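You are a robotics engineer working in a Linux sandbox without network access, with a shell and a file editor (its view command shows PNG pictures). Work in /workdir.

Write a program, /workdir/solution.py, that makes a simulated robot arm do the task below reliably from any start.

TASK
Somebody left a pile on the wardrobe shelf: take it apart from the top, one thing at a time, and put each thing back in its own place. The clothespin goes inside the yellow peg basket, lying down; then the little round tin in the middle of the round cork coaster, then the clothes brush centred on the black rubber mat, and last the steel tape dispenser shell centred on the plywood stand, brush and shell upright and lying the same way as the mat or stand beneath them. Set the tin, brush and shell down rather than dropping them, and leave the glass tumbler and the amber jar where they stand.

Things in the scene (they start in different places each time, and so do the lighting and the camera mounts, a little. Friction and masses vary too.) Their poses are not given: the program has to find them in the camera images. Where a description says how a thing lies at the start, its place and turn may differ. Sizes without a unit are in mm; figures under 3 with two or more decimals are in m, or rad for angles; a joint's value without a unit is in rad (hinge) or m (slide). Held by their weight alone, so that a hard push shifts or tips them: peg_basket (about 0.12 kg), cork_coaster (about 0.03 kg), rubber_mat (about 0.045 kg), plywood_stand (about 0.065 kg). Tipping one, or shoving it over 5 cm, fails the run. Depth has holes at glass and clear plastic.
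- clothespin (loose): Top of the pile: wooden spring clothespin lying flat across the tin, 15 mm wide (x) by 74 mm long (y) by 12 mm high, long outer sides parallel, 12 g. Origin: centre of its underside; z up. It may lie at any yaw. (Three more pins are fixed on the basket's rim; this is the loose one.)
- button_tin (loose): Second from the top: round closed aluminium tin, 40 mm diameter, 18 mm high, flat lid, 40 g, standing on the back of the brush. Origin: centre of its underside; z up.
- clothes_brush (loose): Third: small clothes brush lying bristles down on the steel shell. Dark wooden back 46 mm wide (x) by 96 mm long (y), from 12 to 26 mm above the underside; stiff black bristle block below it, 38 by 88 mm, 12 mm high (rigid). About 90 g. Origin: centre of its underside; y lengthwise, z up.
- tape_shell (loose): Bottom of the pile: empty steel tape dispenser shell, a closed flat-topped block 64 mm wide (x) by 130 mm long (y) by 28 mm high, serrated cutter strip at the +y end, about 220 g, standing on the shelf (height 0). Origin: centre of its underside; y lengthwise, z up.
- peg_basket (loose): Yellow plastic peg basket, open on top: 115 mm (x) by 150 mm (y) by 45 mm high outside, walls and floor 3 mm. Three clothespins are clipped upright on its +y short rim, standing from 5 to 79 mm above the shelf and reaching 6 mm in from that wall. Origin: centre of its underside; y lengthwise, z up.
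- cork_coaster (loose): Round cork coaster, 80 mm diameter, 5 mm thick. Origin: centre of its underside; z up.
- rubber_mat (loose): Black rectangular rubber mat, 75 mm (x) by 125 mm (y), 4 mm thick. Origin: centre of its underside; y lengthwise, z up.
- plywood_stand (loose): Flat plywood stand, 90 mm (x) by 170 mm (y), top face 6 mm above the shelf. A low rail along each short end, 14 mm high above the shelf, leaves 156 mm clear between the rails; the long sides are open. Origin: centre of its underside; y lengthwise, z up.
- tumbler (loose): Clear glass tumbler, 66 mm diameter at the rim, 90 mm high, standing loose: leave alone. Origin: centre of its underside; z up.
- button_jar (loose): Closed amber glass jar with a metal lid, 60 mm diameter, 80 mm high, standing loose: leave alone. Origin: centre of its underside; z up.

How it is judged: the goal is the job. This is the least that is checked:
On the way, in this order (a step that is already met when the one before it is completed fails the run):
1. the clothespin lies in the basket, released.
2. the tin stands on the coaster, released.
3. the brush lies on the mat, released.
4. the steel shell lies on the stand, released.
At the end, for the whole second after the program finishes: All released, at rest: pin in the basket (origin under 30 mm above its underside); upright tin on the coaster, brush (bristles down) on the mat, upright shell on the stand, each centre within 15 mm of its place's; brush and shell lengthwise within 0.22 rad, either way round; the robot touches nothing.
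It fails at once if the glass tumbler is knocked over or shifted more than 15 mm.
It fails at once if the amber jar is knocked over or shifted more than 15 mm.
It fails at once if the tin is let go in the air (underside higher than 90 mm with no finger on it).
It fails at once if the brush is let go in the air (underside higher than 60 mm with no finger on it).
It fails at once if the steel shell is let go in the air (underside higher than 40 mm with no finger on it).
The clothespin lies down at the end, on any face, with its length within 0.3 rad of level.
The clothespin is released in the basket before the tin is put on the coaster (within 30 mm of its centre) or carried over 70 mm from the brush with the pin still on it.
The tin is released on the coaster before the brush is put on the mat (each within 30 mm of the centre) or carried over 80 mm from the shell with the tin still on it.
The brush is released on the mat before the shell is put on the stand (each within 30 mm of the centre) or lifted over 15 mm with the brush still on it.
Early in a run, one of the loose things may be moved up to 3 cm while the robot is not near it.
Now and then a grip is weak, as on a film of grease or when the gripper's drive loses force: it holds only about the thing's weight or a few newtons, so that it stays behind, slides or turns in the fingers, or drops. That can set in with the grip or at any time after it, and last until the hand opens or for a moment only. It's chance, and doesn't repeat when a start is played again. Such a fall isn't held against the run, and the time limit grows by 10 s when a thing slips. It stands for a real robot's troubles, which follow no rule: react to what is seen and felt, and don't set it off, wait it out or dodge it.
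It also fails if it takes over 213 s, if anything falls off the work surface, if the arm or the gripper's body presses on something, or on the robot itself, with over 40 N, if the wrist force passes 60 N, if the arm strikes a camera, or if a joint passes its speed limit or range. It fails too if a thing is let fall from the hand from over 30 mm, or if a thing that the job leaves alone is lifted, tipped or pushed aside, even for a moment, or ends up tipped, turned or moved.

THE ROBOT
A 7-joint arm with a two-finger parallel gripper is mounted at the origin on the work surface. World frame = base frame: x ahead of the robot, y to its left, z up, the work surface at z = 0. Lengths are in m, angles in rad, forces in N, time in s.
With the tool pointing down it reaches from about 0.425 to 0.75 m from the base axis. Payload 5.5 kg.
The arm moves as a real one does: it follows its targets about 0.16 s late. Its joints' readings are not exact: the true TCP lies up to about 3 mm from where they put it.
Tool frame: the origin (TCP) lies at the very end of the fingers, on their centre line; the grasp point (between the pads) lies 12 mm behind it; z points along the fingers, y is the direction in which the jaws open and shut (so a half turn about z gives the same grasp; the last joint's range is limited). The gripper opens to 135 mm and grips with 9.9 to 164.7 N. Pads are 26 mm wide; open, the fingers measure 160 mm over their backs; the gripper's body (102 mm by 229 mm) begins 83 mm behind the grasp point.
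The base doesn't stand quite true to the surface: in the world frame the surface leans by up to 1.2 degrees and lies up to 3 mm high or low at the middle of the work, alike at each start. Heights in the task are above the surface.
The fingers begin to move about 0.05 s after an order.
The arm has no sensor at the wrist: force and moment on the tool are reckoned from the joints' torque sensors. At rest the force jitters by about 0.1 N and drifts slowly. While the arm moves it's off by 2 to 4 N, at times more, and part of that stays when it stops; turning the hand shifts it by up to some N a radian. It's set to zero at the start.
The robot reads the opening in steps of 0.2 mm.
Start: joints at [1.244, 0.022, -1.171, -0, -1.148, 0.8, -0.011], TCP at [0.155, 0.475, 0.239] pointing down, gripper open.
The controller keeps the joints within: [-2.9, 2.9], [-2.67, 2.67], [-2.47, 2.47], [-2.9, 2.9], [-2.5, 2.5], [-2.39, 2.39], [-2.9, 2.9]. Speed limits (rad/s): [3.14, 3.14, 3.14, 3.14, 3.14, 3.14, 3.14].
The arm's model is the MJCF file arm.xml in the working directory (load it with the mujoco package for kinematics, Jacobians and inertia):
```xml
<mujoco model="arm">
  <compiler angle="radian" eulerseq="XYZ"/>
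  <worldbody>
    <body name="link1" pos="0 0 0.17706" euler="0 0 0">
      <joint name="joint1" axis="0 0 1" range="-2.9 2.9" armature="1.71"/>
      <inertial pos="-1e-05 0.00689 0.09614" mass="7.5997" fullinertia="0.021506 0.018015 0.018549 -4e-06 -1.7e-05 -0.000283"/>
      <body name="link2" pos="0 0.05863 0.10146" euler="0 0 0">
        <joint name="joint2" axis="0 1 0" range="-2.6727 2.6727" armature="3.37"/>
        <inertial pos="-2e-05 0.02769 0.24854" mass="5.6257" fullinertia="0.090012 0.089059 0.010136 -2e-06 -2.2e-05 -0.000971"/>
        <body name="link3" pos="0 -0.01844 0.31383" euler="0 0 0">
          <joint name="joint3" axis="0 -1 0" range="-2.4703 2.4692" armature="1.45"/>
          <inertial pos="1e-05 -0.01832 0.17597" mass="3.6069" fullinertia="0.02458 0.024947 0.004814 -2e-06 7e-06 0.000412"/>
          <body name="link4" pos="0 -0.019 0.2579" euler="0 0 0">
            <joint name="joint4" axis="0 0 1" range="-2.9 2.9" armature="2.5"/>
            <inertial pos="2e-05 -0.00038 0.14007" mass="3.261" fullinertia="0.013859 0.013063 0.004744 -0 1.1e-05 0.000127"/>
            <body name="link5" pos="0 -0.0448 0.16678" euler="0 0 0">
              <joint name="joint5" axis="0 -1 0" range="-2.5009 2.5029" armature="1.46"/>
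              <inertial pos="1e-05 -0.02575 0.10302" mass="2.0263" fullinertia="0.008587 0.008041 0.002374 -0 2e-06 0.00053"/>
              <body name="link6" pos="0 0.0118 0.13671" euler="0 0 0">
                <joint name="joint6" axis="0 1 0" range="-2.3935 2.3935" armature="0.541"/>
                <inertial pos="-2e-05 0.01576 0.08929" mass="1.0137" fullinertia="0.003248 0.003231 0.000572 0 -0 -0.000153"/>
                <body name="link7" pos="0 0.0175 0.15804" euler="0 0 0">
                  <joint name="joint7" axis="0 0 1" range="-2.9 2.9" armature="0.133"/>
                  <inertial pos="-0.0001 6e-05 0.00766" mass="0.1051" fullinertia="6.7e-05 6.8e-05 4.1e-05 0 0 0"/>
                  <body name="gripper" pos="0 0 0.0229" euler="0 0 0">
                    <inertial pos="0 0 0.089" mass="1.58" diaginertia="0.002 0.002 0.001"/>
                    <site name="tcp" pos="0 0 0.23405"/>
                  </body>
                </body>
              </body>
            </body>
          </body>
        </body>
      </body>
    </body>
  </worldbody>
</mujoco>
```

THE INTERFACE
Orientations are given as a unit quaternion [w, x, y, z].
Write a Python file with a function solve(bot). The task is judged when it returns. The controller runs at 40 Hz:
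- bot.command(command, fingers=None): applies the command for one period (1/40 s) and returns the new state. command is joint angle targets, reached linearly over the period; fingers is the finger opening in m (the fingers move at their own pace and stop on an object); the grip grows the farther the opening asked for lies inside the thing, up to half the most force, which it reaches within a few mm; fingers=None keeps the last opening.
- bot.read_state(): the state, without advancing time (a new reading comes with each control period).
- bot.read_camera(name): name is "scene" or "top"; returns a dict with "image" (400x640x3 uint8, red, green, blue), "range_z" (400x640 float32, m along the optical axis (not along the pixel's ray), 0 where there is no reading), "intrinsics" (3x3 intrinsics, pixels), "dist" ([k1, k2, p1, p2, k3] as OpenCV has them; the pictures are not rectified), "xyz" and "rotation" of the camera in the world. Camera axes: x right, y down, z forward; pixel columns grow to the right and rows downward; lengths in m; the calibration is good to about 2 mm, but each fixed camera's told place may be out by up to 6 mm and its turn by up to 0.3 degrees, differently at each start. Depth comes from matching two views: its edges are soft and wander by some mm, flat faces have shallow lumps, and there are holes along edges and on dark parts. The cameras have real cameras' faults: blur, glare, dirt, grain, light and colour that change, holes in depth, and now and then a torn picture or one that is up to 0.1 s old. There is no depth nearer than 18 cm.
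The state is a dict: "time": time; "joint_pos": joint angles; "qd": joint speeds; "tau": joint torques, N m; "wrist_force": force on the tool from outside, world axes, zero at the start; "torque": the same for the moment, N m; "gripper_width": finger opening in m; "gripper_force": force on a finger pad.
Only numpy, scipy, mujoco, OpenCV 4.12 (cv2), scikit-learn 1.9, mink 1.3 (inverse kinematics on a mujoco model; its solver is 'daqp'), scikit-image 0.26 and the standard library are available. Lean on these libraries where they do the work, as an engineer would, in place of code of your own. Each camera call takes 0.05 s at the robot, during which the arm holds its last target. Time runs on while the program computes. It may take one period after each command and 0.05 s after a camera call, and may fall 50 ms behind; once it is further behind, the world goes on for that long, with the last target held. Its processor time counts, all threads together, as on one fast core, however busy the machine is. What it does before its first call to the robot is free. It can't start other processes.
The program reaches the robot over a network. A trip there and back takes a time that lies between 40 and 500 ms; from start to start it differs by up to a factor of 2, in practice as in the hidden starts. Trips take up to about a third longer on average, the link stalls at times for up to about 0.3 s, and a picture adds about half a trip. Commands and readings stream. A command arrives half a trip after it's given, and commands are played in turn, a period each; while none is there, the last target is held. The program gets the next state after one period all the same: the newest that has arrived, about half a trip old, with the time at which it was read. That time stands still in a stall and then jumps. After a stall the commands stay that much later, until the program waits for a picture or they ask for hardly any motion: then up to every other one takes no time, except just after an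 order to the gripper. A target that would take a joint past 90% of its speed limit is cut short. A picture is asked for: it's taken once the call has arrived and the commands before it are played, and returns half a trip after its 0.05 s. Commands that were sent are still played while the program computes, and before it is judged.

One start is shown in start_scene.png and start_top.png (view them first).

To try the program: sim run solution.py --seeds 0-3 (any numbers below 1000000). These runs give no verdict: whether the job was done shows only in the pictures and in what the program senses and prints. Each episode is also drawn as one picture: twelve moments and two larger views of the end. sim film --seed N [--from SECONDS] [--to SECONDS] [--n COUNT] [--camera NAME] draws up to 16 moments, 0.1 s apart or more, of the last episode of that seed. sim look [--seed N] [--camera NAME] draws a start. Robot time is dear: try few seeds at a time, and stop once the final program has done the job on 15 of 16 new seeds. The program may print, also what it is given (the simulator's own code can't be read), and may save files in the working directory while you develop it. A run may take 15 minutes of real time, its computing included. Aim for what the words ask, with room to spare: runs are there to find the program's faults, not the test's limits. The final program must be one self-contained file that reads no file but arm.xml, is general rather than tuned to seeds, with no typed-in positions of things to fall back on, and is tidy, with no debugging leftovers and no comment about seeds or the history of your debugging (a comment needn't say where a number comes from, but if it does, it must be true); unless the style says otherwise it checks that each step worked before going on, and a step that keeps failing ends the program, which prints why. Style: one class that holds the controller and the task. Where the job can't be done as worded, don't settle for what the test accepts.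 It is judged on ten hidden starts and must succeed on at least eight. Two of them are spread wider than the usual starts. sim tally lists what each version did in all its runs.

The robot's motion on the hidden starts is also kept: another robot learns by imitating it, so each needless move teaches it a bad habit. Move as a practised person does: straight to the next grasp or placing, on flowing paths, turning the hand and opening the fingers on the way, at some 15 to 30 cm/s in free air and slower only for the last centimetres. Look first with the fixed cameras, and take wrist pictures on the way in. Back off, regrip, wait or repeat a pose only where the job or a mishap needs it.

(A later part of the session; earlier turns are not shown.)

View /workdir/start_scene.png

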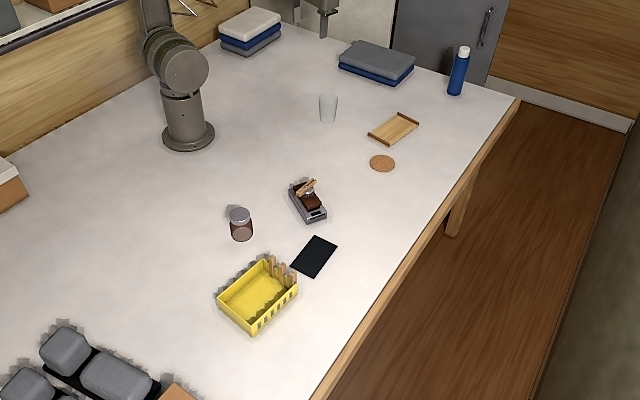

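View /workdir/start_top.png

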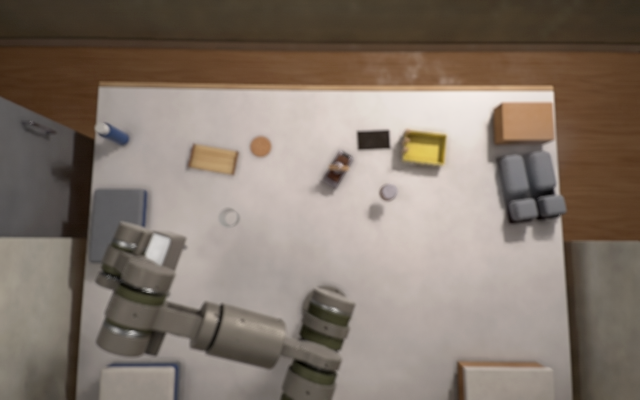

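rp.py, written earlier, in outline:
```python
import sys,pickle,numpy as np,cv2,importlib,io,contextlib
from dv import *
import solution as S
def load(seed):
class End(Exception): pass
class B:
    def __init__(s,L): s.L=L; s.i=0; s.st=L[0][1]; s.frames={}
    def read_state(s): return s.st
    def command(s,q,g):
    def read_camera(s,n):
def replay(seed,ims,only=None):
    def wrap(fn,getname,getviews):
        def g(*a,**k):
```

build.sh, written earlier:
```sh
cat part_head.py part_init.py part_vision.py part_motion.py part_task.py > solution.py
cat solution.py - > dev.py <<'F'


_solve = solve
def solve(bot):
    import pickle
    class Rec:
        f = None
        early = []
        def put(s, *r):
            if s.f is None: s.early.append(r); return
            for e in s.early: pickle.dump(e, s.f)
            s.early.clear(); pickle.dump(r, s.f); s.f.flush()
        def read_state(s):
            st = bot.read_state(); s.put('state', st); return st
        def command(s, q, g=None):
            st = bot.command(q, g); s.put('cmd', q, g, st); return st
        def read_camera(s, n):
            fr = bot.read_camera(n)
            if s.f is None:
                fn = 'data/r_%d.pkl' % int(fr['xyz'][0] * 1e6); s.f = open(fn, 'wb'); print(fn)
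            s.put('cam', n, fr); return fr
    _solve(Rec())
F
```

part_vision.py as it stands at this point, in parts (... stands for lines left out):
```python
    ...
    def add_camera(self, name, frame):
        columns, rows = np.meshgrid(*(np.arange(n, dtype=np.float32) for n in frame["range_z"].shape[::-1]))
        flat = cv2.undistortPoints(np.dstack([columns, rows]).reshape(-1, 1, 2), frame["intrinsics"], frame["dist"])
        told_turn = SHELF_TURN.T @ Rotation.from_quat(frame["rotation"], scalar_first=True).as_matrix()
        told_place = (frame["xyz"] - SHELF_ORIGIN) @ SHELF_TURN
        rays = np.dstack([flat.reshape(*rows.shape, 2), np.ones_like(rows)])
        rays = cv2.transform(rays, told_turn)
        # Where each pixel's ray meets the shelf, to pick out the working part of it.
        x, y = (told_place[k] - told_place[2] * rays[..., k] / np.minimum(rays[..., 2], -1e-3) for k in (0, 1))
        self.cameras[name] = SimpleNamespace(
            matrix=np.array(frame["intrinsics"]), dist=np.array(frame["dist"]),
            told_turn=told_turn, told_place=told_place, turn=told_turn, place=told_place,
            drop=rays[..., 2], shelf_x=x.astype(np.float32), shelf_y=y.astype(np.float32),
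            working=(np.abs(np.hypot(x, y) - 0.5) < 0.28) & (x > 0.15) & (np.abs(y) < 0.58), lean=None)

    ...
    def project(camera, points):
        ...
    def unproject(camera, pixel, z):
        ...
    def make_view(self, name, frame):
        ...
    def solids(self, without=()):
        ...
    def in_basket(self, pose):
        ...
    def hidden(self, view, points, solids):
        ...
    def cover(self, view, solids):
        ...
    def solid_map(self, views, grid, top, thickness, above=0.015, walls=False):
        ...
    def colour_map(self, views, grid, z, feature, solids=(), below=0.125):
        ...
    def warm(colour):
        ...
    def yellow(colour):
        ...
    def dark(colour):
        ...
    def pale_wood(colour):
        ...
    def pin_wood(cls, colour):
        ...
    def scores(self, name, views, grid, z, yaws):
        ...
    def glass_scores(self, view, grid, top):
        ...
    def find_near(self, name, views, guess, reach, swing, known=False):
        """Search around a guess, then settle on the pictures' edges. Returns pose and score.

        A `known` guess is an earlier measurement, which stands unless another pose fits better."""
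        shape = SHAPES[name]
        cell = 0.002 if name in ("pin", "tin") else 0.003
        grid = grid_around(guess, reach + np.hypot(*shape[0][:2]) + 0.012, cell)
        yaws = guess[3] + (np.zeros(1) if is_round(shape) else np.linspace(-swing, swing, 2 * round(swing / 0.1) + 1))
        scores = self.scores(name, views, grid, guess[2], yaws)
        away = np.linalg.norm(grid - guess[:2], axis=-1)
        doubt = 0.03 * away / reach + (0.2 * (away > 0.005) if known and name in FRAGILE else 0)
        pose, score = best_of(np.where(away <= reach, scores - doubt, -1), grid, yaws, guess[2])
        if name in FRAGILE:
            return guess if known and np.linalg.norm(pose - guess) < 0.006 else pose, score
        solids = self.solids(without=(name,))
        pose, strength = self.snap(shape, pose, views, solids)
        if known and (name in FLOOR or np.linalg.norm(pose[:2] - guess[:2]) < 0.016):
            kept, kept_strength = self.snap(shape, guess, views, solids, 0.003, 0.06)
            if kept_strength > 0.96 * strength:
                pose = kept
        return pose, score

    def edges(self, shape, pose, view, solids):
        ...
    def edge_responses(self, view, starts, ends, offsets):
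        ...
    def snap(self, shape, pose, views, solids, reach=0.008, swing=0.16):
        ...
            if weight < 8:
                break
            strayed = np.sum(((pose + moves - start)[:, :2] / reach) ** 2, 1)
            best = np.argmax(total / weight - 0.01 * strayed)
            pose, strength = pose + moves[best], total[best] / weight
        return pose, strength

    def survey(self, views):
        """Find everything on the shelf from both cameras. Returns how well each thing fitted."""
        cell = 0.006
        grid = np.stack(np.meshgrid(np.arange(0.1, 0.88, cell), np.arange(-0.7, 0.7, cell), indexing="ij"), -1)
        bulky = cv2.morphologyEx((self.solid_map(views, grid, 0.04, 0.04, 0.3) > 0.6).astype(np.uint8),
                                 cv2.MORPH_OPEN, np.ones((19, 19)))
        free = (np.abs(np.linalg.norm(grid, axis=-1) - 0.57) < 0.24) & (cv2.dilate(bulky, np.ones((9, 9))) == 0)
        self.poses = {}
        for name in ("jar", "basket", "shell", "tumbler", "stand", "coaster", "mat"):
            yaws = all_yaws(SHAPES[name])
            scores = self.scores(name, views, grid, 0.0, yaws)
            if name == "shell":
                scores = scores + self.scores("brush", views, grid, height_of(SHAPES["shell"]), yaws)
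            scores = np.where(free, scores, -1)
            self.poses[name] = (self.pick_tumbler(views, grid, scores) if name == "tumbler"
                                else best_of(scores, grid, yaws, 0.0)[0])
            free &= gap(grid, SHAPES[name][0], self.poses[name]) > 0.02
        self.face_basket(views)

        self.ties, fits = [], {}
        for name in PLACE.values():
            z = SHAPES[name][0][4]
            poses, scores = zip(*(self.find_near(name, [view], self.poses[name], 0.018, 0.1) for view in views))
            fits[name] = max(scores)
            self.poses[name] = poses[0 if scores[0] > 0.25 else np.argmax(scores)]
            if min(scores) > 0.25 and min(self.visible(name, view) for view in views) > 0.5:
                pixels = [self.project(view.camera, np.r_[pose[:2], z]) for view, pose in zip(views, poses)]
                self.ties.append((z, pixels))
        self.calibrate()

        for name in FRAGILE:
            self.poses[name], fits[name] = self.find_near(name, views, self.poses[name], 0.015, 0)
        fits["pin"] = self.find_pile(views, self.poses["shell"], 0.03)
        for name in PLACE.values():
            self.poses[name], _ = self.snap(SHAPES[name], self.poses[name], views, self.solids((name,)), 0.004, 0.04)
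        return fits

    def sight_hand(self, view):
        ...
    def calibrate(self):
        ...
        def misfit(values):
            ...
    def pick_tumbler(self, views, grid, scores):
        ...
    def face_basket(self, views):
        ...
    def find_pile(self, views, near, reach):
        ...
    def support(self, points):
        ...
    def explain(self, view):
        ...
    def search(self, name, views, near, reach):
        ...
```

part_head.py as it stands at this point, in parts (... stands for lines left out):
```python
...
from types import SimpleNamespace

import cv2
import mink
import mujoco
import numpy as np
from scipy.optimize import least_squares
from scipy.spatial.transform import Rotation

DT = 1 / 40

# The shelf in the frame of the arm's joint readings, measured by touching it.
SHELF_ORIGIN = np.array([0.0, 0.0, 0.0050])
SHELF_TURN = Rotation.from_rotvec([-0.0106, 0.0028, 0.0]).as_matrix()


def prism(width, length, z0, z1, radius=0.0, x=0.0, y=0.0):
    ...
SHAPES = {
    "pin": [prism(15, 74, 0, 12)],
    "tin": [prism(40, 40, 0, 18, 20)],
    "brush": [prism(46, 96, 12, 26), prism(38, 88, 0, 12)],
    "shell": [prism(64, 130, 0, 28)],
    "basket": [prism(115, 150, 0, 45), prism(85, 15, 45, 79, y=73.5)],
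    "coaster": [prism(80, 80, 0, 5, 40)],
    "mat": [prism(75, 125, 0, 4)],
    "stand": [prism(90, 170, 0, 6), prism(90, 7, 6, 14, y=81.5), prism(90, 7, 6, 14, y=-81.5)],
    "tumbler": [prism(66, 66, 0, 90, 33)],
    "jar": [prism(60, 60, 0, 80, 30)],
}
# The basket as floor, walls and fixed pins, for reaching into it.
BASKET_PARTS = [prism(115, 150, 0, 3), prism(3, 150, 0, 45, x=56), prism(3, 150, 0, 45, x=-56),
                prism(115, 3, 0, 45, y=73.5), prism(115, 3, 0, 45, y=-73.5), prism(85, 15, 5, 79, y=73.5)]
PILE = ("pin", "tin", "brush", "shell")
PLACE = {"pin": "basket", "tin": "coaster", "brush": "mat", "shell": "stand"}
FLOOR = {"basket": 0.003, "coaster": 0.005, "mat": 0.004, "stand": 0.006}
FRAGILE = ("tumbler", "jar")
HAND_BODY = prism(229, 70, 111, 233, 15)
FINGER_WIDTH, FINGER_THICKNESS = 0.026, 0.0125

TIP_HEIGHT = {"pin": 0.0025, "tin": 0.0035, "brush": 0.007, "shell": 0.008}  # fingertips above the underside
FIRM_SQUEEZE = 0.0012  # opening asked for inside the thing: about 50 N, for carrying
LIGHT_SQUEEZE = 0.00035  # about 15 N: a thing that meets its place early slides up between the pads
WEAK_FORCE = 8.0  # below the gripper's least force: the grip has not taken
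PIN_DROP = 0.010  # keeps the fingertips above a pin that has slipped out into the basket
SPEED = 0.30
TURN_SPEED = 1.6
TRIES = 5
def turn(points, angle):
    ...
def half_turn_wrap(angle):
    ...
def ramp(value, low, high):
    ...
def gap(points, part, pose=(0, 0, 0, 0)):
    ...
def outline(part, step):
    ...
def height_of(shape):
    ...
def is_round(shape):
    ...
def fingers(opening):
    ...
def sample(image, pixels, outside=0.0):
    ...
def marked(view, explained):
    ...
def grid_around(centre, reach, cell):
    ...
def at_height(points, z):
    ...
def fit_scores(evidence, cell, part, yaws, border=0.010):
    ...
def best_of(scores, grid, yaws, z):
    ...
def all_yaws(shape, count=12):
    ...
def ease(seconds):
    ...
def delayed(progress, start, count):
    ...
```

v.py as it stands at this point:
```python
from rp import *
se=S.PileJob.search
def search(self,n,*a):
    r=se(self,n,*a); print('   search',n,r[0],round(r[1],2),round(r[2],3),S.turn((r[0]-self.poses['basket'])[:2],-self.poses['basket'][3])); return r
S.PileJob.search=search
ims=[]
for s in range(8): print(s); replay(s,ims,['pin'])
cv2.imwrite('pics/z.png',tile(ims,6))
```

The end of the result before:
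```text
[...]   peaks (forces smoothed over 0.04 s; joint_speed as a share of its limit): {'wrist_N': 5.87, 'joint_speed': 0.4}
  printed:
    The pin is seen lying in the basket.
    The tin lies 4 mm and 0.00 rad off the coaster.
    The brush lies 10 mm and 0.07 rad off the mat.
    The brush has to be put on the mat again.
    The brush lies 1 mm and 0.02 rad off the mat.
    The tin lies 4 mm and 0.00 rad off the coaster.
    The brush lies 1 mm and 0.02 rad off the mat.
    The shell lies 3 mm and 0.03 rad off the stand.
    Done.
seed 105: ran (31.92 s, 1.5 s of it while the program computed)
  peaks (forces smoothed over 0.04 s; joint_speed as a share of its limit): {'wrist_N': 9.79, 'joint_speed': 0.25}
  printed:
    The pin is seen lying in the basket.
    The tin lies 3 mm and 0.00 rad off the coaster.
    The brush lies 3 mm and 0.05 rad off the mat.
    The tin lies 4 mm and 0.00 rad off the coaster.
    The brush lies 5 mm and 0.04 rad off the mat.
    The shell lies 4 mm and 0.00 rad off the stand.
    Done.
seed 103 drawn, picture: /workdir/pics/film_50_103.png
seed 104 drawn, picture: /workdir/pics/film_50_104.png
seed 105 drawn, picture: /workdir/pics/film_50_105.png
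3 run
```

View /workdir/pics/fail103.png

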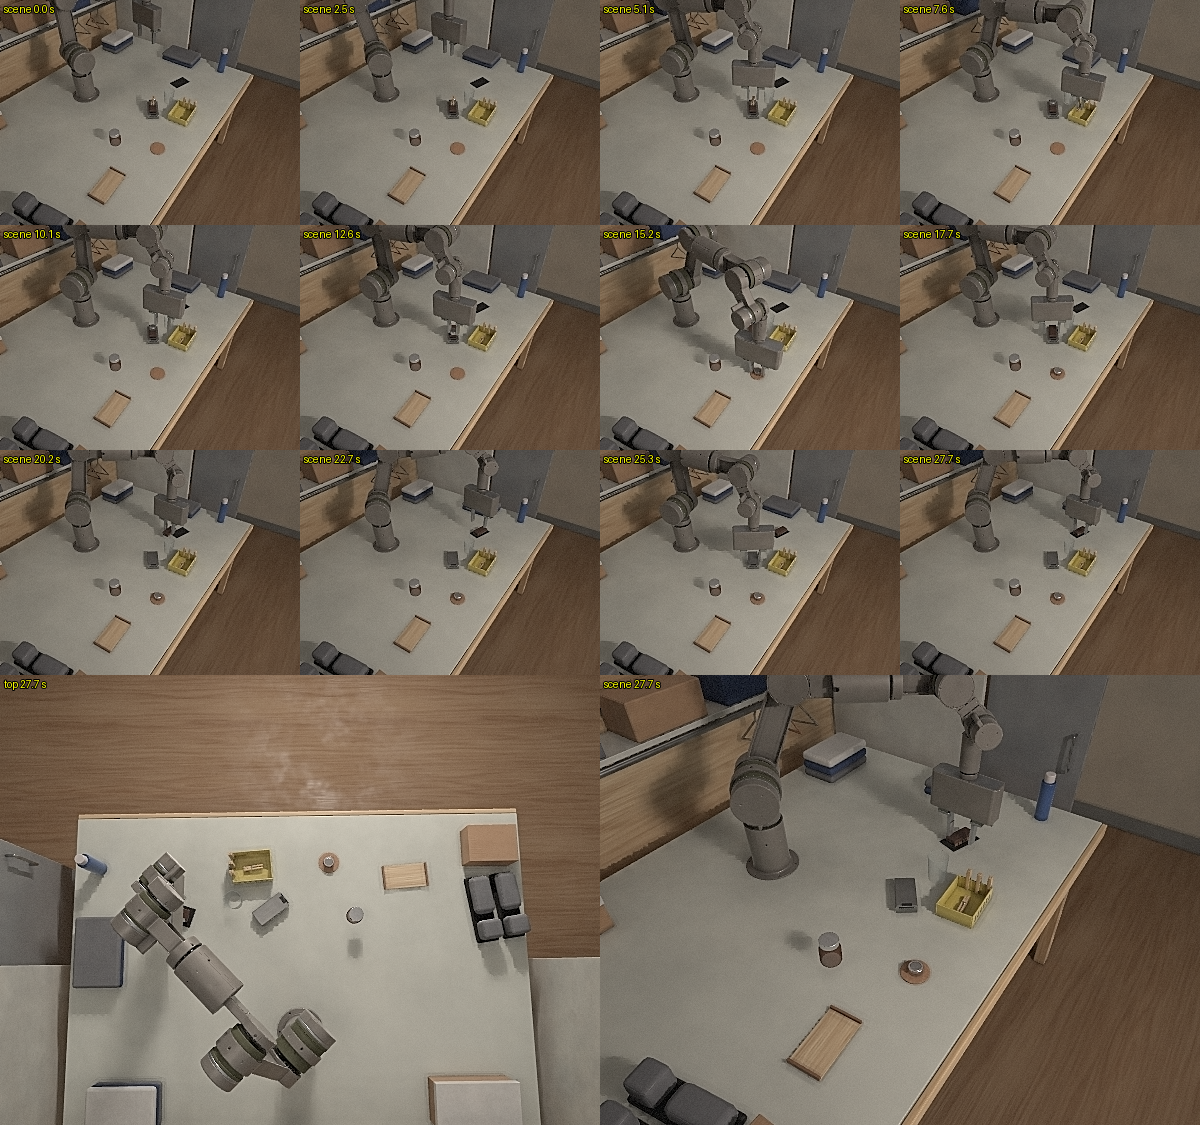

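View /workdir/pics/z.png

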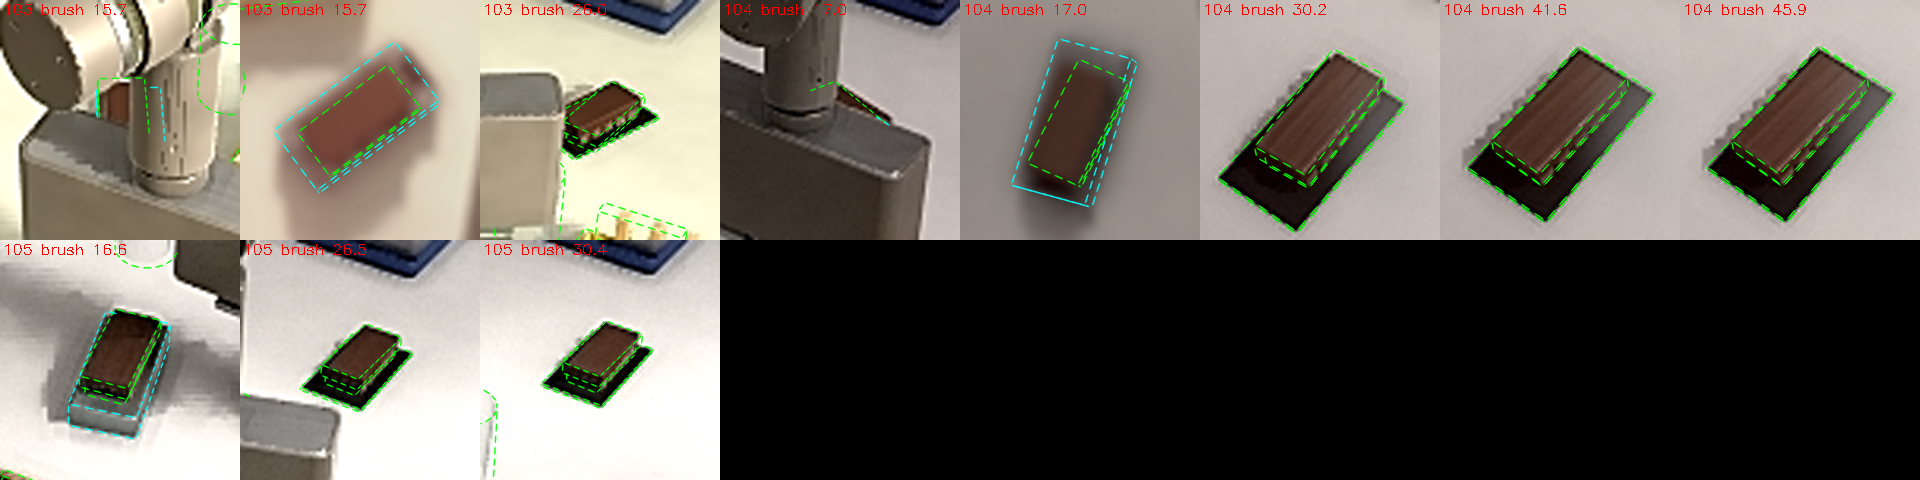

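```bash
cd /workdir; python - <<'E'
def rep(s,a,b,n=1):
    assert s.count(a)>=1,a
    return s.replace(a,b)
s=open('part_vision.py').read()
s=rep(s,'''    def survey(''','''    def paint(self, layers, camera, pixels, part, pose):
        """Paint a prism over `layers` (each face's share of each pixel), as blurred as the camera is."""
        rim = turn(outline(part, 1.0), pose[3]) + pose[:2]
        low, high = (self.project(camera, at_height(rim, pose[2] + z)) for z in part[3:5])
        faces = [np.vstack([low, high])]
        if len(rim) == 4 and part[4] - part[3] > 0.01:
            k = np.argmax(np.sum(turn(np.roll(rim, -1, 0) - rim, -np.pi / 2) * (camera.place[:2] - rim), -1))
            faces.append(np.vstack([np.roll(low, -k, 0)[:2], np.roll(high, -k, 0)[:2]]))
        for corners in faces + [high]:
            hull = cv2.convexHull(corners.astype(np.float32))[:, 0]
            inward = turn(np.roll(hull, -1, 0) - hull, np.pi / 2)
            inward /= np.linalg.norm(inward, axis=1, keepdims=True) + 1e-6
            depth = inward @ pixels.T - np.sum(inward * hull, 1)[:, None]
            share = np.prod(expit(depth * np.float32(1.7 / camera.blur)), axis=0)
            layers = np.vstack([layers * (1 - share), share])
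        return layers

    def shade(self, name, starts, views):
        """Refine a pose by painting the thing and what it lies on in flat colours, to match the pictures.

        Unlike edges alone, this is not drawn to the stronger outline of the thing beneath."""
        shape = sorted(SHAPES[name], key=lambda part: part[3])
        first = starts[0]
        nearby = [(part, pose) for part, pose in self.solids((name,))]
        beneath = sorted((s for s in nearby if s[1][2] + s[0][4] < first[2] + 0.01
                          and gap(first[:2], *s) < 0.1), key=lambda s: s[1][2] + s[0][4])
        others = [s for s in nearby if s[1][2] + s[0][4] >= first[2] + 0.01]
        patches = []
        for view in views:
            around = cv2.dilate(self.cover(view, [(shape[-1], pose) for pose in starts]), np.ones((11, 11)))
            rows, columns = np.nonzero(around > np.maximum(view.arm, self.cover(view, others)))
            if len(rows) < 60:
                continue
            pixels = np.c_[columns, rows].astype(np.float32)
            layers = np.ones((1, len(rows)), np.float32)
            for part, pose in beneath:
                layers = self.paint(layers, view.camera, pixels, part, pose)
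            colour = np.sqrt(view.colour[rows, columns] + 0.02)
            colour -= 0.7 * colour.mean(1, keepdims=True)  # shadows change brightness more than tint
            patches.append((view.camera, pixels, layers, colour - colour.mean(0)))
        if not patches:
            return first
        scale = np.array([0.004, 0.004, 0.08])

        def misfit(values):
            pose = first + np.insert(values * scale, 2, 0)
            errors = []
            for camera, pixels, layers, colour in patches:
                for part in shape:
                    layers = self.paint(layers, camera, pixels, part, pose)
                tones = np.linalg.solve(layers @ layers.T + 0.3 * np.eye(len(layers)), layers @ colour)
                errors.append((layers.T @ tones - colour).ravel())
            errors = np.concatenate(errors)
            return np.r_[errors / (1 + (errors / 0.03) ** 2) ** 0.25, 0.015 * values]

        def slopes(values):
            base = misfit(values)
            return np.transpose([(misfit(values + nudge) - base) / 0.05 for nudge in 0.05 * np.eye(3)])

        fits = [least_squares(misfit, np.delete(pose - first, 2) / scale, slopes, method="lm", x_scale=1.0,
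                              ftol=2e-3, max_nfev=8) for pose in starts]
        return first + np.insert(min(fits, key=lambda fit: fit.cost).x * scale, 2, 0)

    def survey(''')
s=rep(s,"drop=rays[..., 2],","blur=BLUR[name], drop=rays[..., 2],")
s=rep(s,'''        pose, strength = self.snap(shape, pose, views, solids)
        if known and''','''        rough = pose
        pose, strength = self.snap(shape, rough, views, solids)
        if name in SHADED:
            starts = [rough, pose] + [guess] * (known and np.linalg.norm(rough[:2] - guess[:2]) < 0.02)
            return self.shade(name, starts, views), score
        if known and''')
open('part_vision.py','w').write(s)
s=open('part_head.py').read()
s=rep(s,"from scipy.spatial.transform import Rotation\n","from scipy.spatial.transform import Rotation\nfrom scipy.special import expit\n")
s=rep(s,"HAND_BODY =",'SHADED = ()\nBLUR = {"scene": 0.7, "top": 1.6}  # pixels\nHAND_BODY =')
open('part_head.py','w').write(s)
E
sh build.sh
cat > ev.py <<'E'
# repeatability of a thing's pose on the pile / on its place over all looks and single cameras
from rp import *
import copy,time
from multiprocessing import Pool
name=sys.argv[1]
def one(seed):
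    b=B(load(seed)); J=S.PileJob(b); rec=[]; look=J.look
    def lk(*a,**k):
        v=look(*a,**k); rec.append((v,dict(b.frames),copy.deepcopy((J.poses,J.piled,J.placed,J.hand_seen,J.opening_seen)))); return v
    J.look=lk; S.SHADED=()
    with contextlib.redirect_stdout(io.StringIO()):
        try: J.run()
        except (End,RuntimeError): pass
    out=[];ims=[]
    for views,fr,st in rec:
        J.poses,J.piled,J.placed,J.hand_seen,J.opening_seen=copy.deepcopy(st)
        if name not in J.poses or any(n not in J.placed for n in S.PILE[:S.PILE.index(name)]): continue
        if np.linalg.norm((J.hand_seen-J.poses[name])[:3])<.03: continue
        for v in views:
            if J.visible(name,v)<.6: continue
            cn='scene' if v.camera is J.cameras['scene'] else 'top'; g=J.poses[name].copy(); r=[]
            for sh in((),(name,)):
                S.SHADED=sh; t=time.process_time(); p,sc=J.find_near(name,[v],g,.03,.4,True); t=time.process_time()-t; r.append(p)
            ref=J.poses[S.PLACE[name]] if name in J.placed else g
            f=lambda p:'%5.1f %5.1f %5.2f'%(*(S.turn((p-ref)[:2],-ref[3])*1e3),S.half_turn_wrap((p-ref)[3]))
            out.append(f'{seed:4} {"place" if name in J.placed else "pile "} {cn:5} edge {f(r[0])} | shade {f(r[1])}  {t:.2f}s')
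            J.poses[name]=r[1]; im=crop(S,J,v,fr[cn],[name],r[1]+[0,0,.01,0],30 if cn=='scene' else 22,190); J.poses[name]=g
            cv2.putText(im,str(seed),(2,14),0,.5,(0,0,255),1); ims.append(im)
    return out,ims
with Pool(4) as p: R=p.map(one,[int(s) for s in sys.argv[2].split(',')])
print('\n'.join(l for o,_ in R for l in o)); cv2.imwrite('pics/z.png',tile([i for _,m in R for i in m],10))
E
OPENBLAS_NUM_THREADS=1 python ev.py brush 0,1,2,3,4,5,6,7,103,104,105
```

View /workdir/pics/z.png

```text
multiprocessing.pool.RemoteTraceback: 
"""
Traceback (most recent call last):
  File "/workdir/ev.py", line 23, in one
    S.SHADED=sh; t=time.process_time(); p,sc=J.find_near(name,[v],g,.03,.4,True); t=time.process_time()-t; r.append(p)
                                             ~~~~~~~~~~~^^^^^^^^^^^^^^^^^^^^^^^^
  File "/workdir/solution.py", line 426, in find_near
    starts = [rough, pose] + [guess] * (known and np.linalg.norm(rough[:2] - guess[:2]) < 0.02)
                             ~~~~~~~~^~~~~~~~~~~~~~~~~~~~~~~~~~~~~~~~~~~~~~~~~~~~~~~~~~~~~~~~~~
TypeError: can't multiply sequence by non-int of type 'numpy.bool'
"""

The above exception was the direct cause of the following exception:

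Traceback (most recent call last):
  File "/workdir/ev.py", line 30, in <module>
    with Pool(4) as p: R=p.map(one,[int(s) for s in sys.argv[2].split(',')])
                         ~~~~~^^^^^^^^^^^^^^^^^^^^^^^^^^^^^^^^^^^^^^^^^^^^^^
TypeError: can't multiply sequence by non-int of type 'numpy.bool'
```

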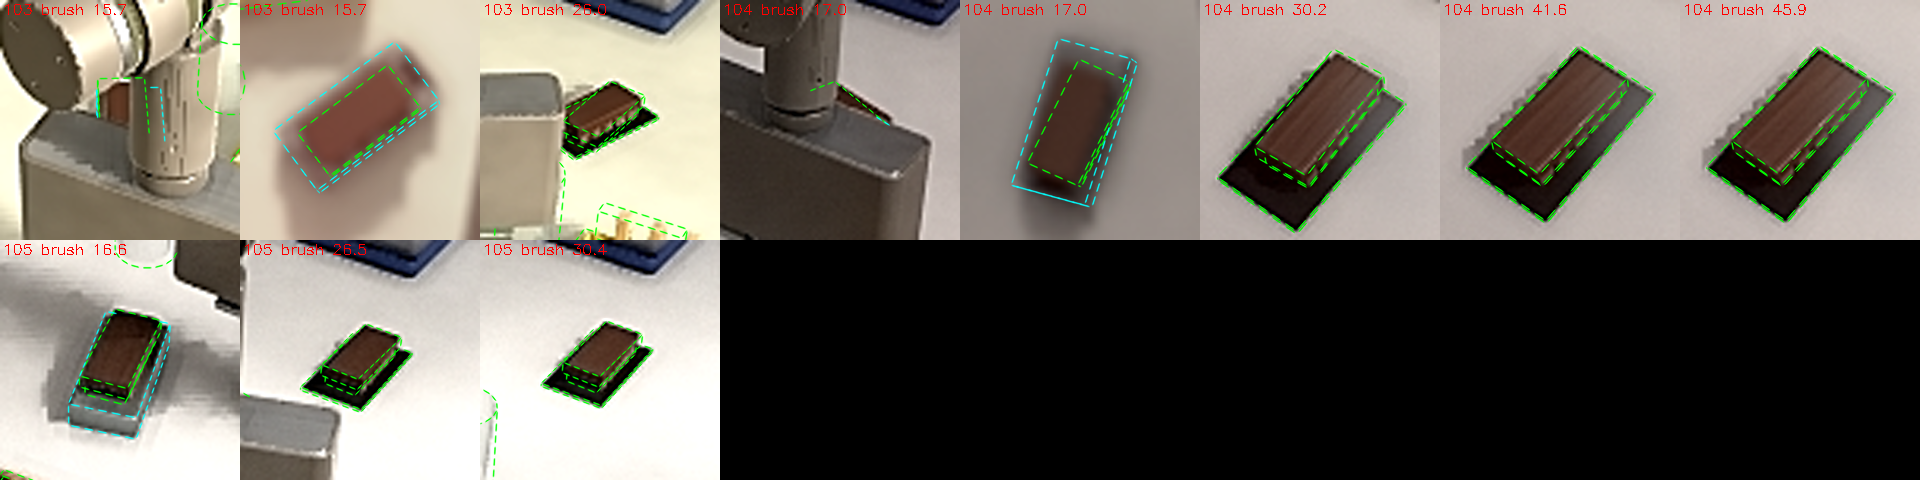

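```bash
cd /workdir; python - <<'E'
s=open('part_vision.py').read()
s=s.replace('''            starts = [rough, pose] + [guess] * (known and np.linalg.norm(rough[:2] - guess[:2]) < 0.02)
''','''            starts = [rough, pose] + ([guess] if known and np.linalg.norm(rough[:2] - guess[:2]) < 0.02 else [])
''')
open('part_vision.py','w').write(s)
E
sh build.sh; OPENBLAS_NUM_THREADS=1 python ev.py brush 0,1,2,3,4,5,6,7,103,104,105
```

View /workdir/pics/z.png

```text
   0 pile  scene edge  -1.5   0.4 -0.04 | shade  -2.0   1.8 -0.03  0.20s
   0 place scene edge   2.0  -1.5  0.01 | shade   4.1  -5.3 -0.00  0.30s
   0 place scene edge   2.8  -2.9  0.01 | shade   5.1  -6.3  0.00  0.21s
   1 pile  scene edge  -1.8  -0.1  0.05 | shade  -5.3   0.8  0.07  0.36s
   1 place scene edge   2.0  -1.6  0.03 | shade   3.0  -6.9  0.02  0.28s
   1 place scene edge   2.0  -2.0  0.03 | shade   3.8  -5.6  0.02  0.34s
   2 pile  scene edge  -1.1   0.0  0.02 | shade  -1.6  -2.5  0.01  0.27s
   2 place scene edge   2.8   2.2  0.01 | shade   4.2   1.4  0.03  0.32s
   2 place scene edge   2.8   2.7  0.01 | shade   3.7   1.1  0.04  0.30s
   3 pile  scene edge  -0.4  -0.3 -0.01 | shade  -4.4  -2.7 -0.00  0.31s
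   3 place scene edge   2.6  -3.9  0.03 | shade   4.3 -10.8  0.04  0.26s
   4 pile  scene edge   0.0   0.0  0.00 | shade   0.9  -4.1 -0.04  0.30s
   4 place scene edge   0.8   1.6  0.00 | shade   1.0  -0.1 -0.02  0.28s
   5 pile  scene edge   0.0   1.1  0.00 | shade   0.6   0.0  0.00  0.18s
   5 place scene edge   2.1  -1.6  0.01 | shade   3.2  -6.6  0.00  0.24s
   5 place scene edge   3.0  -4.0  0.01 | shade   3.3  -7.7 -0.00  0.23s
   6 pile  scene edge  -0.0   0.4 -0.01 | shade   1.7  -0.3 -0.02  0.21s
   6 place scene edge   0.9  -0.7  0.04 | shade   1.8  -3.6  0.02  0.30s
   6 place scene edge   1.1  -1.6  0.04 | shade   2.2  -4.9  0.03  0.31s
   7 pile  scene edge   0.0   0.0  0.00 | shade   1.0   1.1  0.01  0.19s
   7 place scene edge   1.6   1.7  0.02 | shade   2.9   0.4  0.02  0.30s
   7 place scene edge   2.0   1.7  0.01 | shade   3.1   0.7  0.02  0.27s
 103 pile  top   edge   1.0   0.5 -0.03 | shade   0.6   1.5 -0.03  0.18s
 103 place scene edge  14.6  -2.0  0.27 | shade  10.4  -8.0  0.05  0.30s
 104 pile  top   edge  -1.4   1.1 -0.03 | shade   2.2  14.0  0.06  0.34s
 104 place scene edge   1.2  10.0  0.07 | shade   4.1   6.6  0.02  0.43s
 104 place scene edge   0.5   0.5 -0.02 | shade   2.8  -0.1 -0.06  0.31s
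 104 place scene edge   0.5   0.5 -0.02 | shade   2.9  -0.3 -0.06  0.27s
 105 pile  scene edge   1.3  -0.8 -0.01 | shade   1.9  -3.2  0.00  0.26s
 105 place scene edge   3.0   1.0 -0.05 | shade   5.7  -2.2  0.02  0.29s
 105 place scene edge   4.5  -0.6 -0.04 | shade   5.8  -3.7  0.02  0.30s
```

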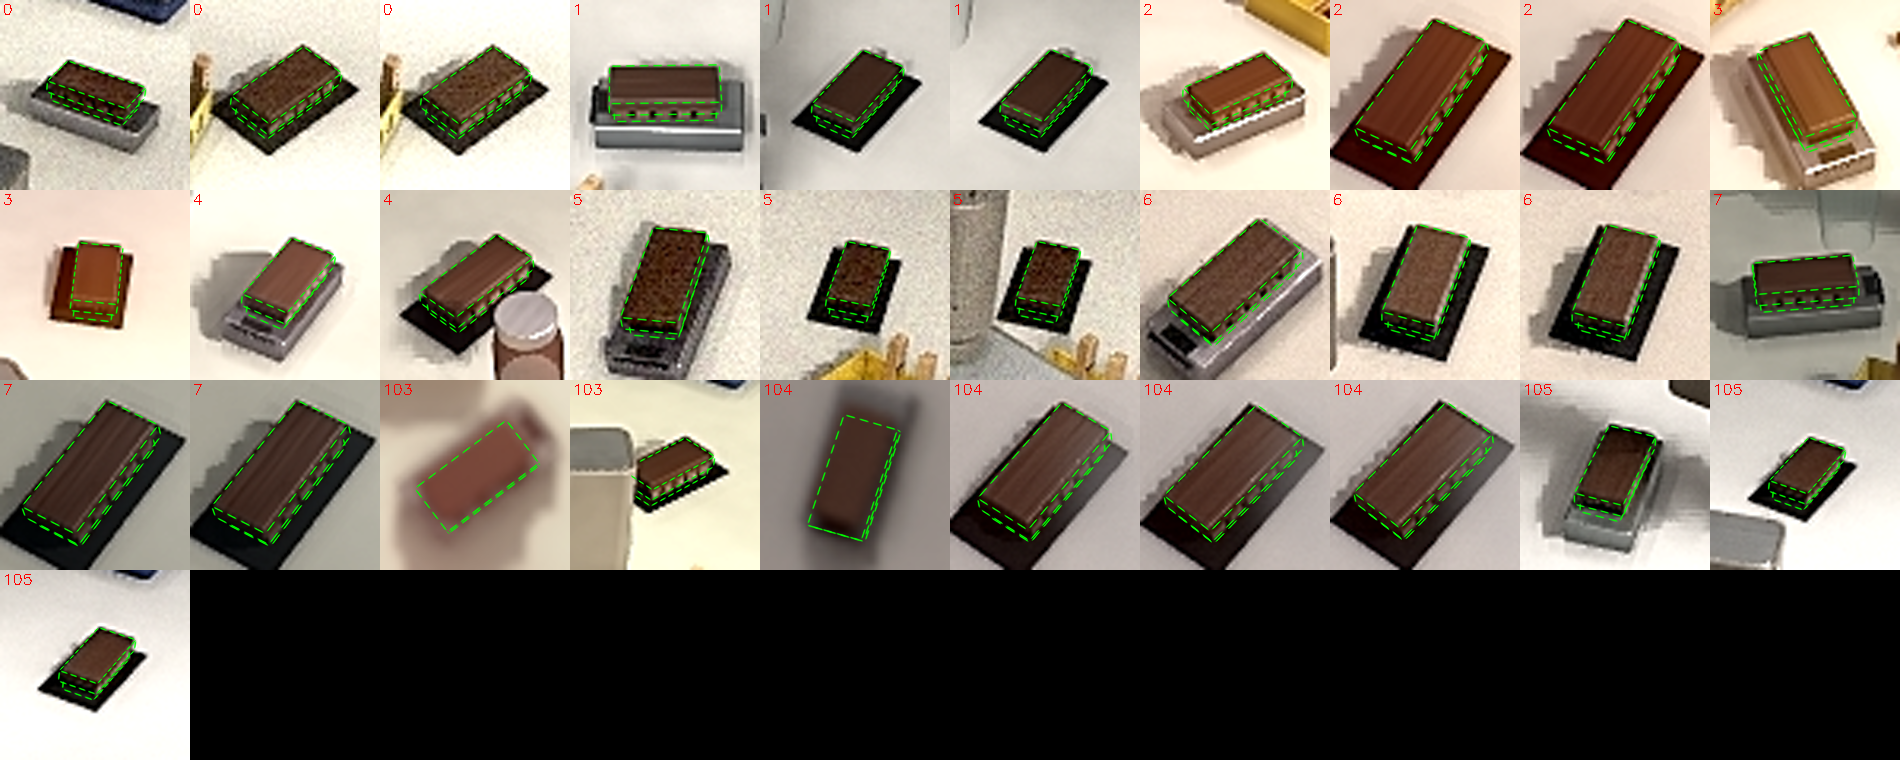

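```bash
cd /workdir; python - <<'E'
s=open('part_vision.py').read()
a=s.index("    def paint("); b=s.index("    def survey(")
s=s[:a]+s[b:]
s=s.replace("blur=BLUR[name], ","")
a=s.index("        if name in SHADED:"); b=s.index("        if known and (name in FLOOR")
s=s[:a]+s[b:]
s=s.replace("        rough = pose\n        pose, strength = self.snap(shape, rough,","        pose, strength = self.snap(shape, pose,")
open('part_vision.py','w').write(s)
s=open('part_head.py').read()
s=s.replace("from scipy.special import expit\n","").replace('SHADED = ()\nBLUR = {"scene": 0.7, "top": 1.6}  # pixels\n','')
open('part_head.py','w').write(s)
s=open('ev.py').read()
a=s.index("            for sh in(("); b=s.index("            ref=")
s=s[:a]+'''            sn=J.snap; calls=[]
            def snap(*a): x=sn(*a); calls.append((a[1],x)); return x
            J.snap=snap; p,sc=J.find_near(name,[v],g,.03,.4,True); J.snap=sn; r=[calls[0][0],p]; t=' '.join('%.2f'%c[1][1] for c in calls)+' vis %.2f sc %.2f'%(J.visible(name,v),sc)
'''+s[b:]
s=s.replace("edge {f(r[0])} | shade {f(r[1])}  {t:.2f}s","rough {f(r[0])} | final {f(r[1])}  {t}")
open('ev.py','w').write(s)
E
sh build.sh; export OPENBLAS_NUM_THREADS=1; for n in tin shell brush; do python ev.py $n 0,1,2,3,4,5,6,7,103,104,105; echo; done
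```

```text
   0 pile  scene rough   4.2   1.5  0.00 | final  -0.0   1.4  0.00  0.52 0.52 vis 1.00 sc 0.49
   0 place scene rough   2.0  -4.0  0.12 | final   0.0   1.0  0.12  0.47 0.48 vis 1.00 sc 0.67
   0 place scene rough   4.0  -3.0  0.12 | final   0.0   1.0  0.12  0.43 0.43 vis 1.00 sc 0.69
   0 place scene rough   2.0   1.0  0.12 | final   0.0   1.0  0.12  0.46 0.47 vis 1.00 sc 0.71
   0 place scene rough   0.0  -1.0  0.12 | final   0.0   1.0  0.12  0.46 0.46 vis 1.00 sc 0.72
   1 pile  scene rough  -0.9  -1.8  0.00 | final   0.0   0.0  0.00  0.51 0.51 vis 1.00 sc 0.60
   1 place scene rough   2.0   4.0 -0.04 | final   1.5   1.0 -0.04  0.47 0.47 vis 1.00 sc 0.73
   1 place scene rough   1.5   3.0 -0.04 | final   1.5   1.0 -0.04  0.48 0.48 vis 1.00 sc 0.67
   1 place scene rough  -0.5   3.0 -0.04 | final   1.5   1.0 -0.04  0.47 0.47 vis 1.00 sc 0.72
   1 place scene rough  -0.5   5.0 -0.04 | final   1.5   1.0 -0.04  0.48 0.48 vis 1.00 sc 0.64
   2 pile  scene rough   8.5  -0.7  0.00 | final   1.0  -0.4  0.00  0.50 0.49 vis 1.00 sc 0.49
   2 place scene rough   4.0  -2.0 -0.23 | final   1.9  -1.1 -0.23  0.55 0.56 vis 1.00 sc 0.72
   2 place scene rough   1.9  -3.1 -0.23 | final   1.9  -1.1 -0.23  0.55 0.55 vis 1.00 sc 0.70
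   2 place scene rough   3.9  -3.1 -0.23 | final   1.9  -1.1 -0.23  0.55 0.56 vis 1.00 sc 0.71
   2 place scene rough   3.9  -3.1 -0.23 | final   1.9  -1.1 -0.23  0.55 0.55 vis 1.00 sc 0.76
   3 pile  scene rough  -2.0   0.3  0.00 | final   0.4  -1.1  0.00  0.52 0.52 vis 1.00 sc 0.70
   3 place scene rough   0.0  -2.0 -0.26 | final   1.0   0.5 -0.26  0.53 0.54 vis 1.00 sc 0.73
   3 place scene rough  -1.0   2.5 -0.26 | final   1.0   0.5 -0.26  0.52 0.52 vis 1.00 sc 0.75
   3 place scene rough   1.0  -1.5 -0.26 | final   1.0   0.5 -0.26  0.53 0.54 vis 1.00 sc 0.73
   3 place scene rough   3.0  -1.5 -0.26 | final   1.0   0.5 -0.26  0.52 0.52 vis 1.00 sc 0.75
   4 pile  scene rough   5.9   6.7  0.00 | final   0.4   1.6  0.00  0.45 0.45 vis 1.00 sc 0.48
   4 place scene rough   0.0   0.0 -0.18 | final   0.1   1.7 -0.18  0.51 0.50 vis 1.00 sc 0.70
   4 place scene rough   0.1  -2.3 -0.18 | final   0.1   2.2 -0.18  0.52 0.52 vis 1.00 sc 0.72
   4 place scene rough   0.1  -0.3 -0.18 | final   0.1   2.2 -0.18  0.50 0.50 vis 1.00 sc 0.72
   4 place scene rough  -1.9   1.7 -0.18 | final   0.1   2.2 -0.18  0.51 0.51 vis 1.00 sc 0.76
   5 pile  scene rough   0.5   1.9  0.00 | final   0.2   1.0  0.00  0.49 0.49 vis 1.00 sc 0.74
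   5 place scene rough   2.0   0.0 -0.23 | final   1.5  -2.5 -0.23  0.49 0.49 vis 1.00 sc 0.68
   5 place scene rough  -0.5   1.5 -0.23 | final   2.0  -2.0 -0.23  0.48 0.48 vis 1.00 sc 0.67
   5 place scene rough  -0.5  -0.5 -0.23 | final   1.5  -2.5 -0.23  0.49 0.49 vis 1.00 sc 0.71
   6 pile  scene rough  -0.6   4.4  0.00 | final   0.5   1.0  0.00  0.56 0.56 vis 1.00 sc 0.61
   6 place scene rough   4.0   0.0 -0.05 | final   1.5  -3.0 -0.05  0.47 0.45 vis 1.00 sc 0.64
   6 place scene rough   1.5  -3.0 -0.05 | final   1.0  -4.5 -0.05  0.47 0.46 vis 1.00 sc 0.61
   6 place scene rough   3.5  -1.0 -0.05 | final   1.0  -5.0 -0.05  0.47 0.47 vis 1.00 sc 0.59
   7 pile  top   rough   8.9   0.1  0.00 | final  -0.9  -0.7  0.00  0.46 0.47 vis 1.00 sc 0.70
   7 place scene rough   0.0   6.0  0.17 | final   1.5   0.5  0.17  0.55 0.55 vis 1.00 sc 0.64
   7 place scene rough   1.5   8.5  0.17 | final   2.0   1.0  0.17  0.54 0.54 vis 1.00 sc 0.54
   7 place scene rough   1.5   6.5  0.17 | final   2.0   1.0  0.17  0.56 0.56 vis 1.00 sc 0.70
   7 place scene rough  -0.5   4.5  0.17 | final   2.5   0.5  0.17  0.53 0.53 vis 1.00 sc 0.58
 103 pile  scene rough  -4.7  -4.2  0.00 | final   0.4  -2.4  0.00  0.48 0.48 vis 1.00 sc 0.69
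 103 place scene rough   0.0   6.0  0.11 | final   0.9   1.1  0.11  0.48 0.48 vis 1.00 sc 0.70
 103 place scene rough   2.9   7.1  0.11 | final   0.9   1.1  0.11  0.48 0.48 vis 1.00 sc 0.68
 103 place scene rough   0.9   3.1  0.11 | final   0.9   1.1  0.11  0.48 0.48 vis 1.00 sc 0.61
 104 pile  scene rough  -4.0   0.3  0.00 | final   0.0  -0.0  0.00  0.57 0.57 vis 1.00 sc 0.56
 104 place scene rough   4.0   6.0 -0.05 | final   2.0   3.0 -0.05  0.52 0.52 vis 1.00 sc 0.67
 104 place scene rough   4.0   3.5 -0.05 | final   2.5   4.0 -0.05  0.50 0.50 vis 1.00 sc 0.73
 104 place scene rough   4.0   3.5 -0.05 | final   2.5   4.0 -0.05  0.53 0.53 vis 1.00 sc 0.74
 104 place scene rough   4.0   9.5 -0.05 | final   2.5   4.0 -0.05  0.50 0.50 vis 1.00 sc 0.70
 104 place scene rough   2.0   5.5 -0.05 | final   2.5   4.0 -0.05  0.50 0.50 vis 1.00 sc 0.70
 104 place scene rough   2.0   3.5 -0.05 | final   2.5   4.0 -0.05  0.53 0.53 vis 1.00 sc 0.72
 104 place scene rough   2.0   5.5 -0.05 | final   2.0   3.5 -0.05  0.51 0.51 vis 1.00 sc 0.67
 105 pile  scene rough   0.0   0.0  0.00 | final   0.8   2.0  0.00  0.53 0.53 vis 1.00 sc 0.65
 105 place scene rough   2.0  -2.0  0.01 | final   3.0  -1.4  0.01  0.43 0.42 vis 1.00 sc 0.71
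 105 place scene rough   3.0  -1.4  0.01 | final   4.0  -1.4  0.01  0.43 0.43 vis 1.00 sc 0.64
 105 place scene rough   1.0   0.6  0.01 | final   4.0  -1.4  0.01  0.42 0.42 vis 1.00 sc 0.66
 105 place scene rough   5.0   0.6  0.01 | final   4.0  -1.4  0.01  0.43 0.42 vis 1.00 sc 0.61

   0 pile  top   rough   6.0   2.9  0.00 | final   7.3  -0.3  0.03  0.25 0.22 vis 1.00 sc 0.73
   0 place scene rough  -2.7  -6.1  0.00 | final  -4.2   0.3  0.07  0.47 0.47 vis 0.81 sc 0.59
   1 pile  scene rough  -5.7  -3.6  0.10 | final  -0.0  -2.9  0.00  0.54 0.54 vis 1.00 sc 0.55
   1 place scene rough   0.9  -9.0  0.20 | final   3.8  -0.1  0.04  0.48 0.48 vis 1.00 sc 0.50
   2 pile  scene rough  -5.5  10.7 -0.10 | final   0.7  -0.2 -0.01  0.48 0.49 vis 1.00 sc 0.45
   2 place scene rough   3.9  -5.5  0.00 | final   2.9   1.0  0.03  0.45 0.45 vis 0.88 sc 0.49
   3 pile  scene rough   0.0   0.0  0.00 | final   0.7  -0.1  0.00  0.39 0.39 vis 1.00 sc 0.63
   3 place scene rough   3.9  -8.6  0.00 | final  -0.4  -0.5 -0.01  0.41 0.41 vis 0.92 sc 0.58
   4 pile  scene rough  -3.0  -3.0  0.10 | final   0.0   0.0 -0.01  0.45 0.45 vis 1.00 sc 0.52
   4 place scene rough   0.0   0.0  0.00 | final  -0.8   3.8  0.02  0.44 0.44 vis 0.88 sc 0.59
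   5 pile  scene rough   1.1   2.8  0.00 | final   1.6  -0.1  0.03  0.50 0.50 vis 1.00 sc 0.71
   5 place scene rough   1.9  -8.8  0.00 | final   0.3   0.8 -0.01  0.51 0.51 vis 0.85 sc 0.62
   6 pile  scene rough   0.0   0.0  0.00 | final  -1.6   0.3  0.02  0.35 0.35 vis 1.00 sc 0.68
   6 place scene rough   0.3  -9.0  0.00 | final   2.0  -1.4  0.00  0.46 0.46 vis 0.92 sc 0.56
   7 pile  scene rough   4.2   0.5  0.00 | final   1.5  -0.4  0.04  0.49 0.49 vis 1.00 sc 0.53
   7 place scene rough   0.7  -9.5 -0.10 | final  -0.6  -0.4 -0.03  0.44 0.44 vis 1.00 sc 0.66
 103 pile  scene rough   0.0   0.0  0.00 | final  -0.3  -0.4  0.01  0.51 0.49 vis 1.00 sc 0.70
 104 pile  scene rough  -1.3  -6.6  0.00 | final   0.0   0.0  0.00  0.53 0.53 vis 1.00 sc 0.53
 104 pile  scene rough  -0.5  -9.5  0.00 | final  -1.6   0.1  0.02  0.52 0.53 vis 1.00 sc 0.46
 104 place scene rough  -0.1  -3.0  0.00 | final  -0.1  -2.5  0.02  0.49 0.49 vis 0.96 sc 0.65
 105 pile  scene rough   0.0   0.0  0.00 | final  -0.3  -1.0  0.00  0.46 0.47 vis 1.00 sc 0.71
 105 place scene rough   2.1  -6.4  0.00 | final   1.7   1.3  0.01  0.44 0.44 vis 0.92 sc 0.63

   0 pile  scene rough   3.1   2.9  0.00 | final  -1.5   0.4 -0.04  0.53 0.53 vis 1.00 sc 0.56
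   0 place scene rough  -1.6   5.8  0.10 | final   2.0  -1.5  0.01  0.46 0.46 vis 1.00 sc 0.53
   0 place scene rough   2.7  -2.4  0.01 | final   2.8  -2.9  0.01  0.46 0.46 vis 1.00 sc 0.61
   1 pile  scene rough  -8.2  -2.2  0.10 | final  -1.8  -0.1  0.05  0.42 0.42 vis 1.00 sc 0.61
   1 place scene rough   0.1  -3.0  0.00 | final   2.0  -1.6  0.03  0.48 0.46 vis 1.00 sc 0.72
   1 place scene rough  -1.1   0.9 -0.07 | final   2.0  -2.0  0.03  0.48 0.48 vis 1.00 sc 0.64
   2 pile  scene rough  -4.0   1.4  0.00 | final  -1.1   0.0  0.02  0.49 0.49 vis 1.00 sc 0.66
   2 place scene rough   0.3   3.0 -0.00 | final   2.8   2.2  0.01  0.46 0.46 vis 1.00 sc 0.75
   2 place scene rough   0.1   5.5  0.01 | final   2.8   2.7  0.01  0.47 0.46 vis 1.00 sc 0.71
   3 pile  scene rough   0.0   0.0  0.00 | final  -0.4  -0.3 -0.01  0.44 0.45 vis 1.00 sc 0.78
   3 place scene rough   4.5  -5.0  0.00 | final   2.6  -3.9  0.03  0.40 0.42 vis 1.00 sc 0.65
   4 pile  scene rough  -0.1  -3.0 -0.10 | final   0.0   0.0  0.00  0.48 0.48 vis 1.00 sc 0.58
   4 place scene rough  -0.3   3.0 -0.10 | final   0.8   1.6  0.00  0.49 0.49 vis 1.00 sc 0.73
   5 pile  scene rough   0.0   0.0  0.00 | final   0.0   1.1  0.00  0.48 0.48 vis 1.00 sc 0.79
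   5 place scene rough  -1.2   6.6 -0.10 | final   2.1  -1.6  0.01  0.50 0.49 vis 1.00 sc 0.60
   5 place scene rough   1.1   3.8 -0.09 | final   3.0  -4.0  0.01  0.49 0.49 vis 1.00 sc 0.61
   6 pile  scene rough   0.0   0.0  0.00 | final  -0.0   0.4 -0.01  0.52 0.52 vis 1.00 sc 0.76
   6 place scene rough   0.0   0.0  0.00 | final   0.9  -0.7  0.04  0.55 0.56 vis 1.00 sc 0.73
   6 place scene rough   1.1  -1.6  0.04 | final   1.1  -1.6  0.04  0.56 0.56 vis 1.00 sc 0.74
   7 pile  scene rough  -2.4   1.8  0.00 | final   0.0   0.0  0.00  0.47 0.47 vis 1.00 sc 0.57
   7 place scene rough   0.0   0.0  0.10 | final   1.6   1.7  0.02  0.49 0.48 vis 1.00 sc 0.79
   7 place scene rough  -1.0   1.8  0.01 | final   2.0   1.7  0.01  0.48 0.49 vis 1.00 sc 0.73
 103 pile  top   rough   8.9  -3.2  0.00 | final   1.0   0.5 -0.03  0.31 0.31 vis 1.00 sc 0.69
 103 place scene rough   7.5   5.7  0.30 | final  14.6  -2.0  0.27  0.55 0.49 vis 0.72 sc 0.48
 104 pile  top   rough   5.7   2.0  0.10 | final  -1.4   1.1 -0.03  0.34 0.35 vis 1.00 sc 0.62
 104 place scene rough  -0.1   9.0  0.10 | final   1.2  10.0  0.07  0.38 0.33 vis 1.00 sc 0.73
 104 place scene rough   0.0   0.0  0.00 | final   0.5   0.5 -0.02  0.46 0.46 vis 1.00 sc 0.76
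 104 place scene rough   0.5   0.5  0.08 | final   0.5   0.5 -0.02  0.46 0.46 vis 1.00 sc 0.73
 105 pile  scene rough   1.4   5.8  0.00 | final   1.3  -0.8 -0.01  0.52 0.52 vis 1.00 sc 0.72
 105 place scene rough   0.0   0.0  0.10 | final   3.0   1.0 -0.05  0.54 0.52 vis 1.00 sc 0.68
 105 place scene rough   3.1   5.5  0.05 | final   4.5  -0.6 -0.04  0.54 0.53 vis 1.00 sc 0.63
```

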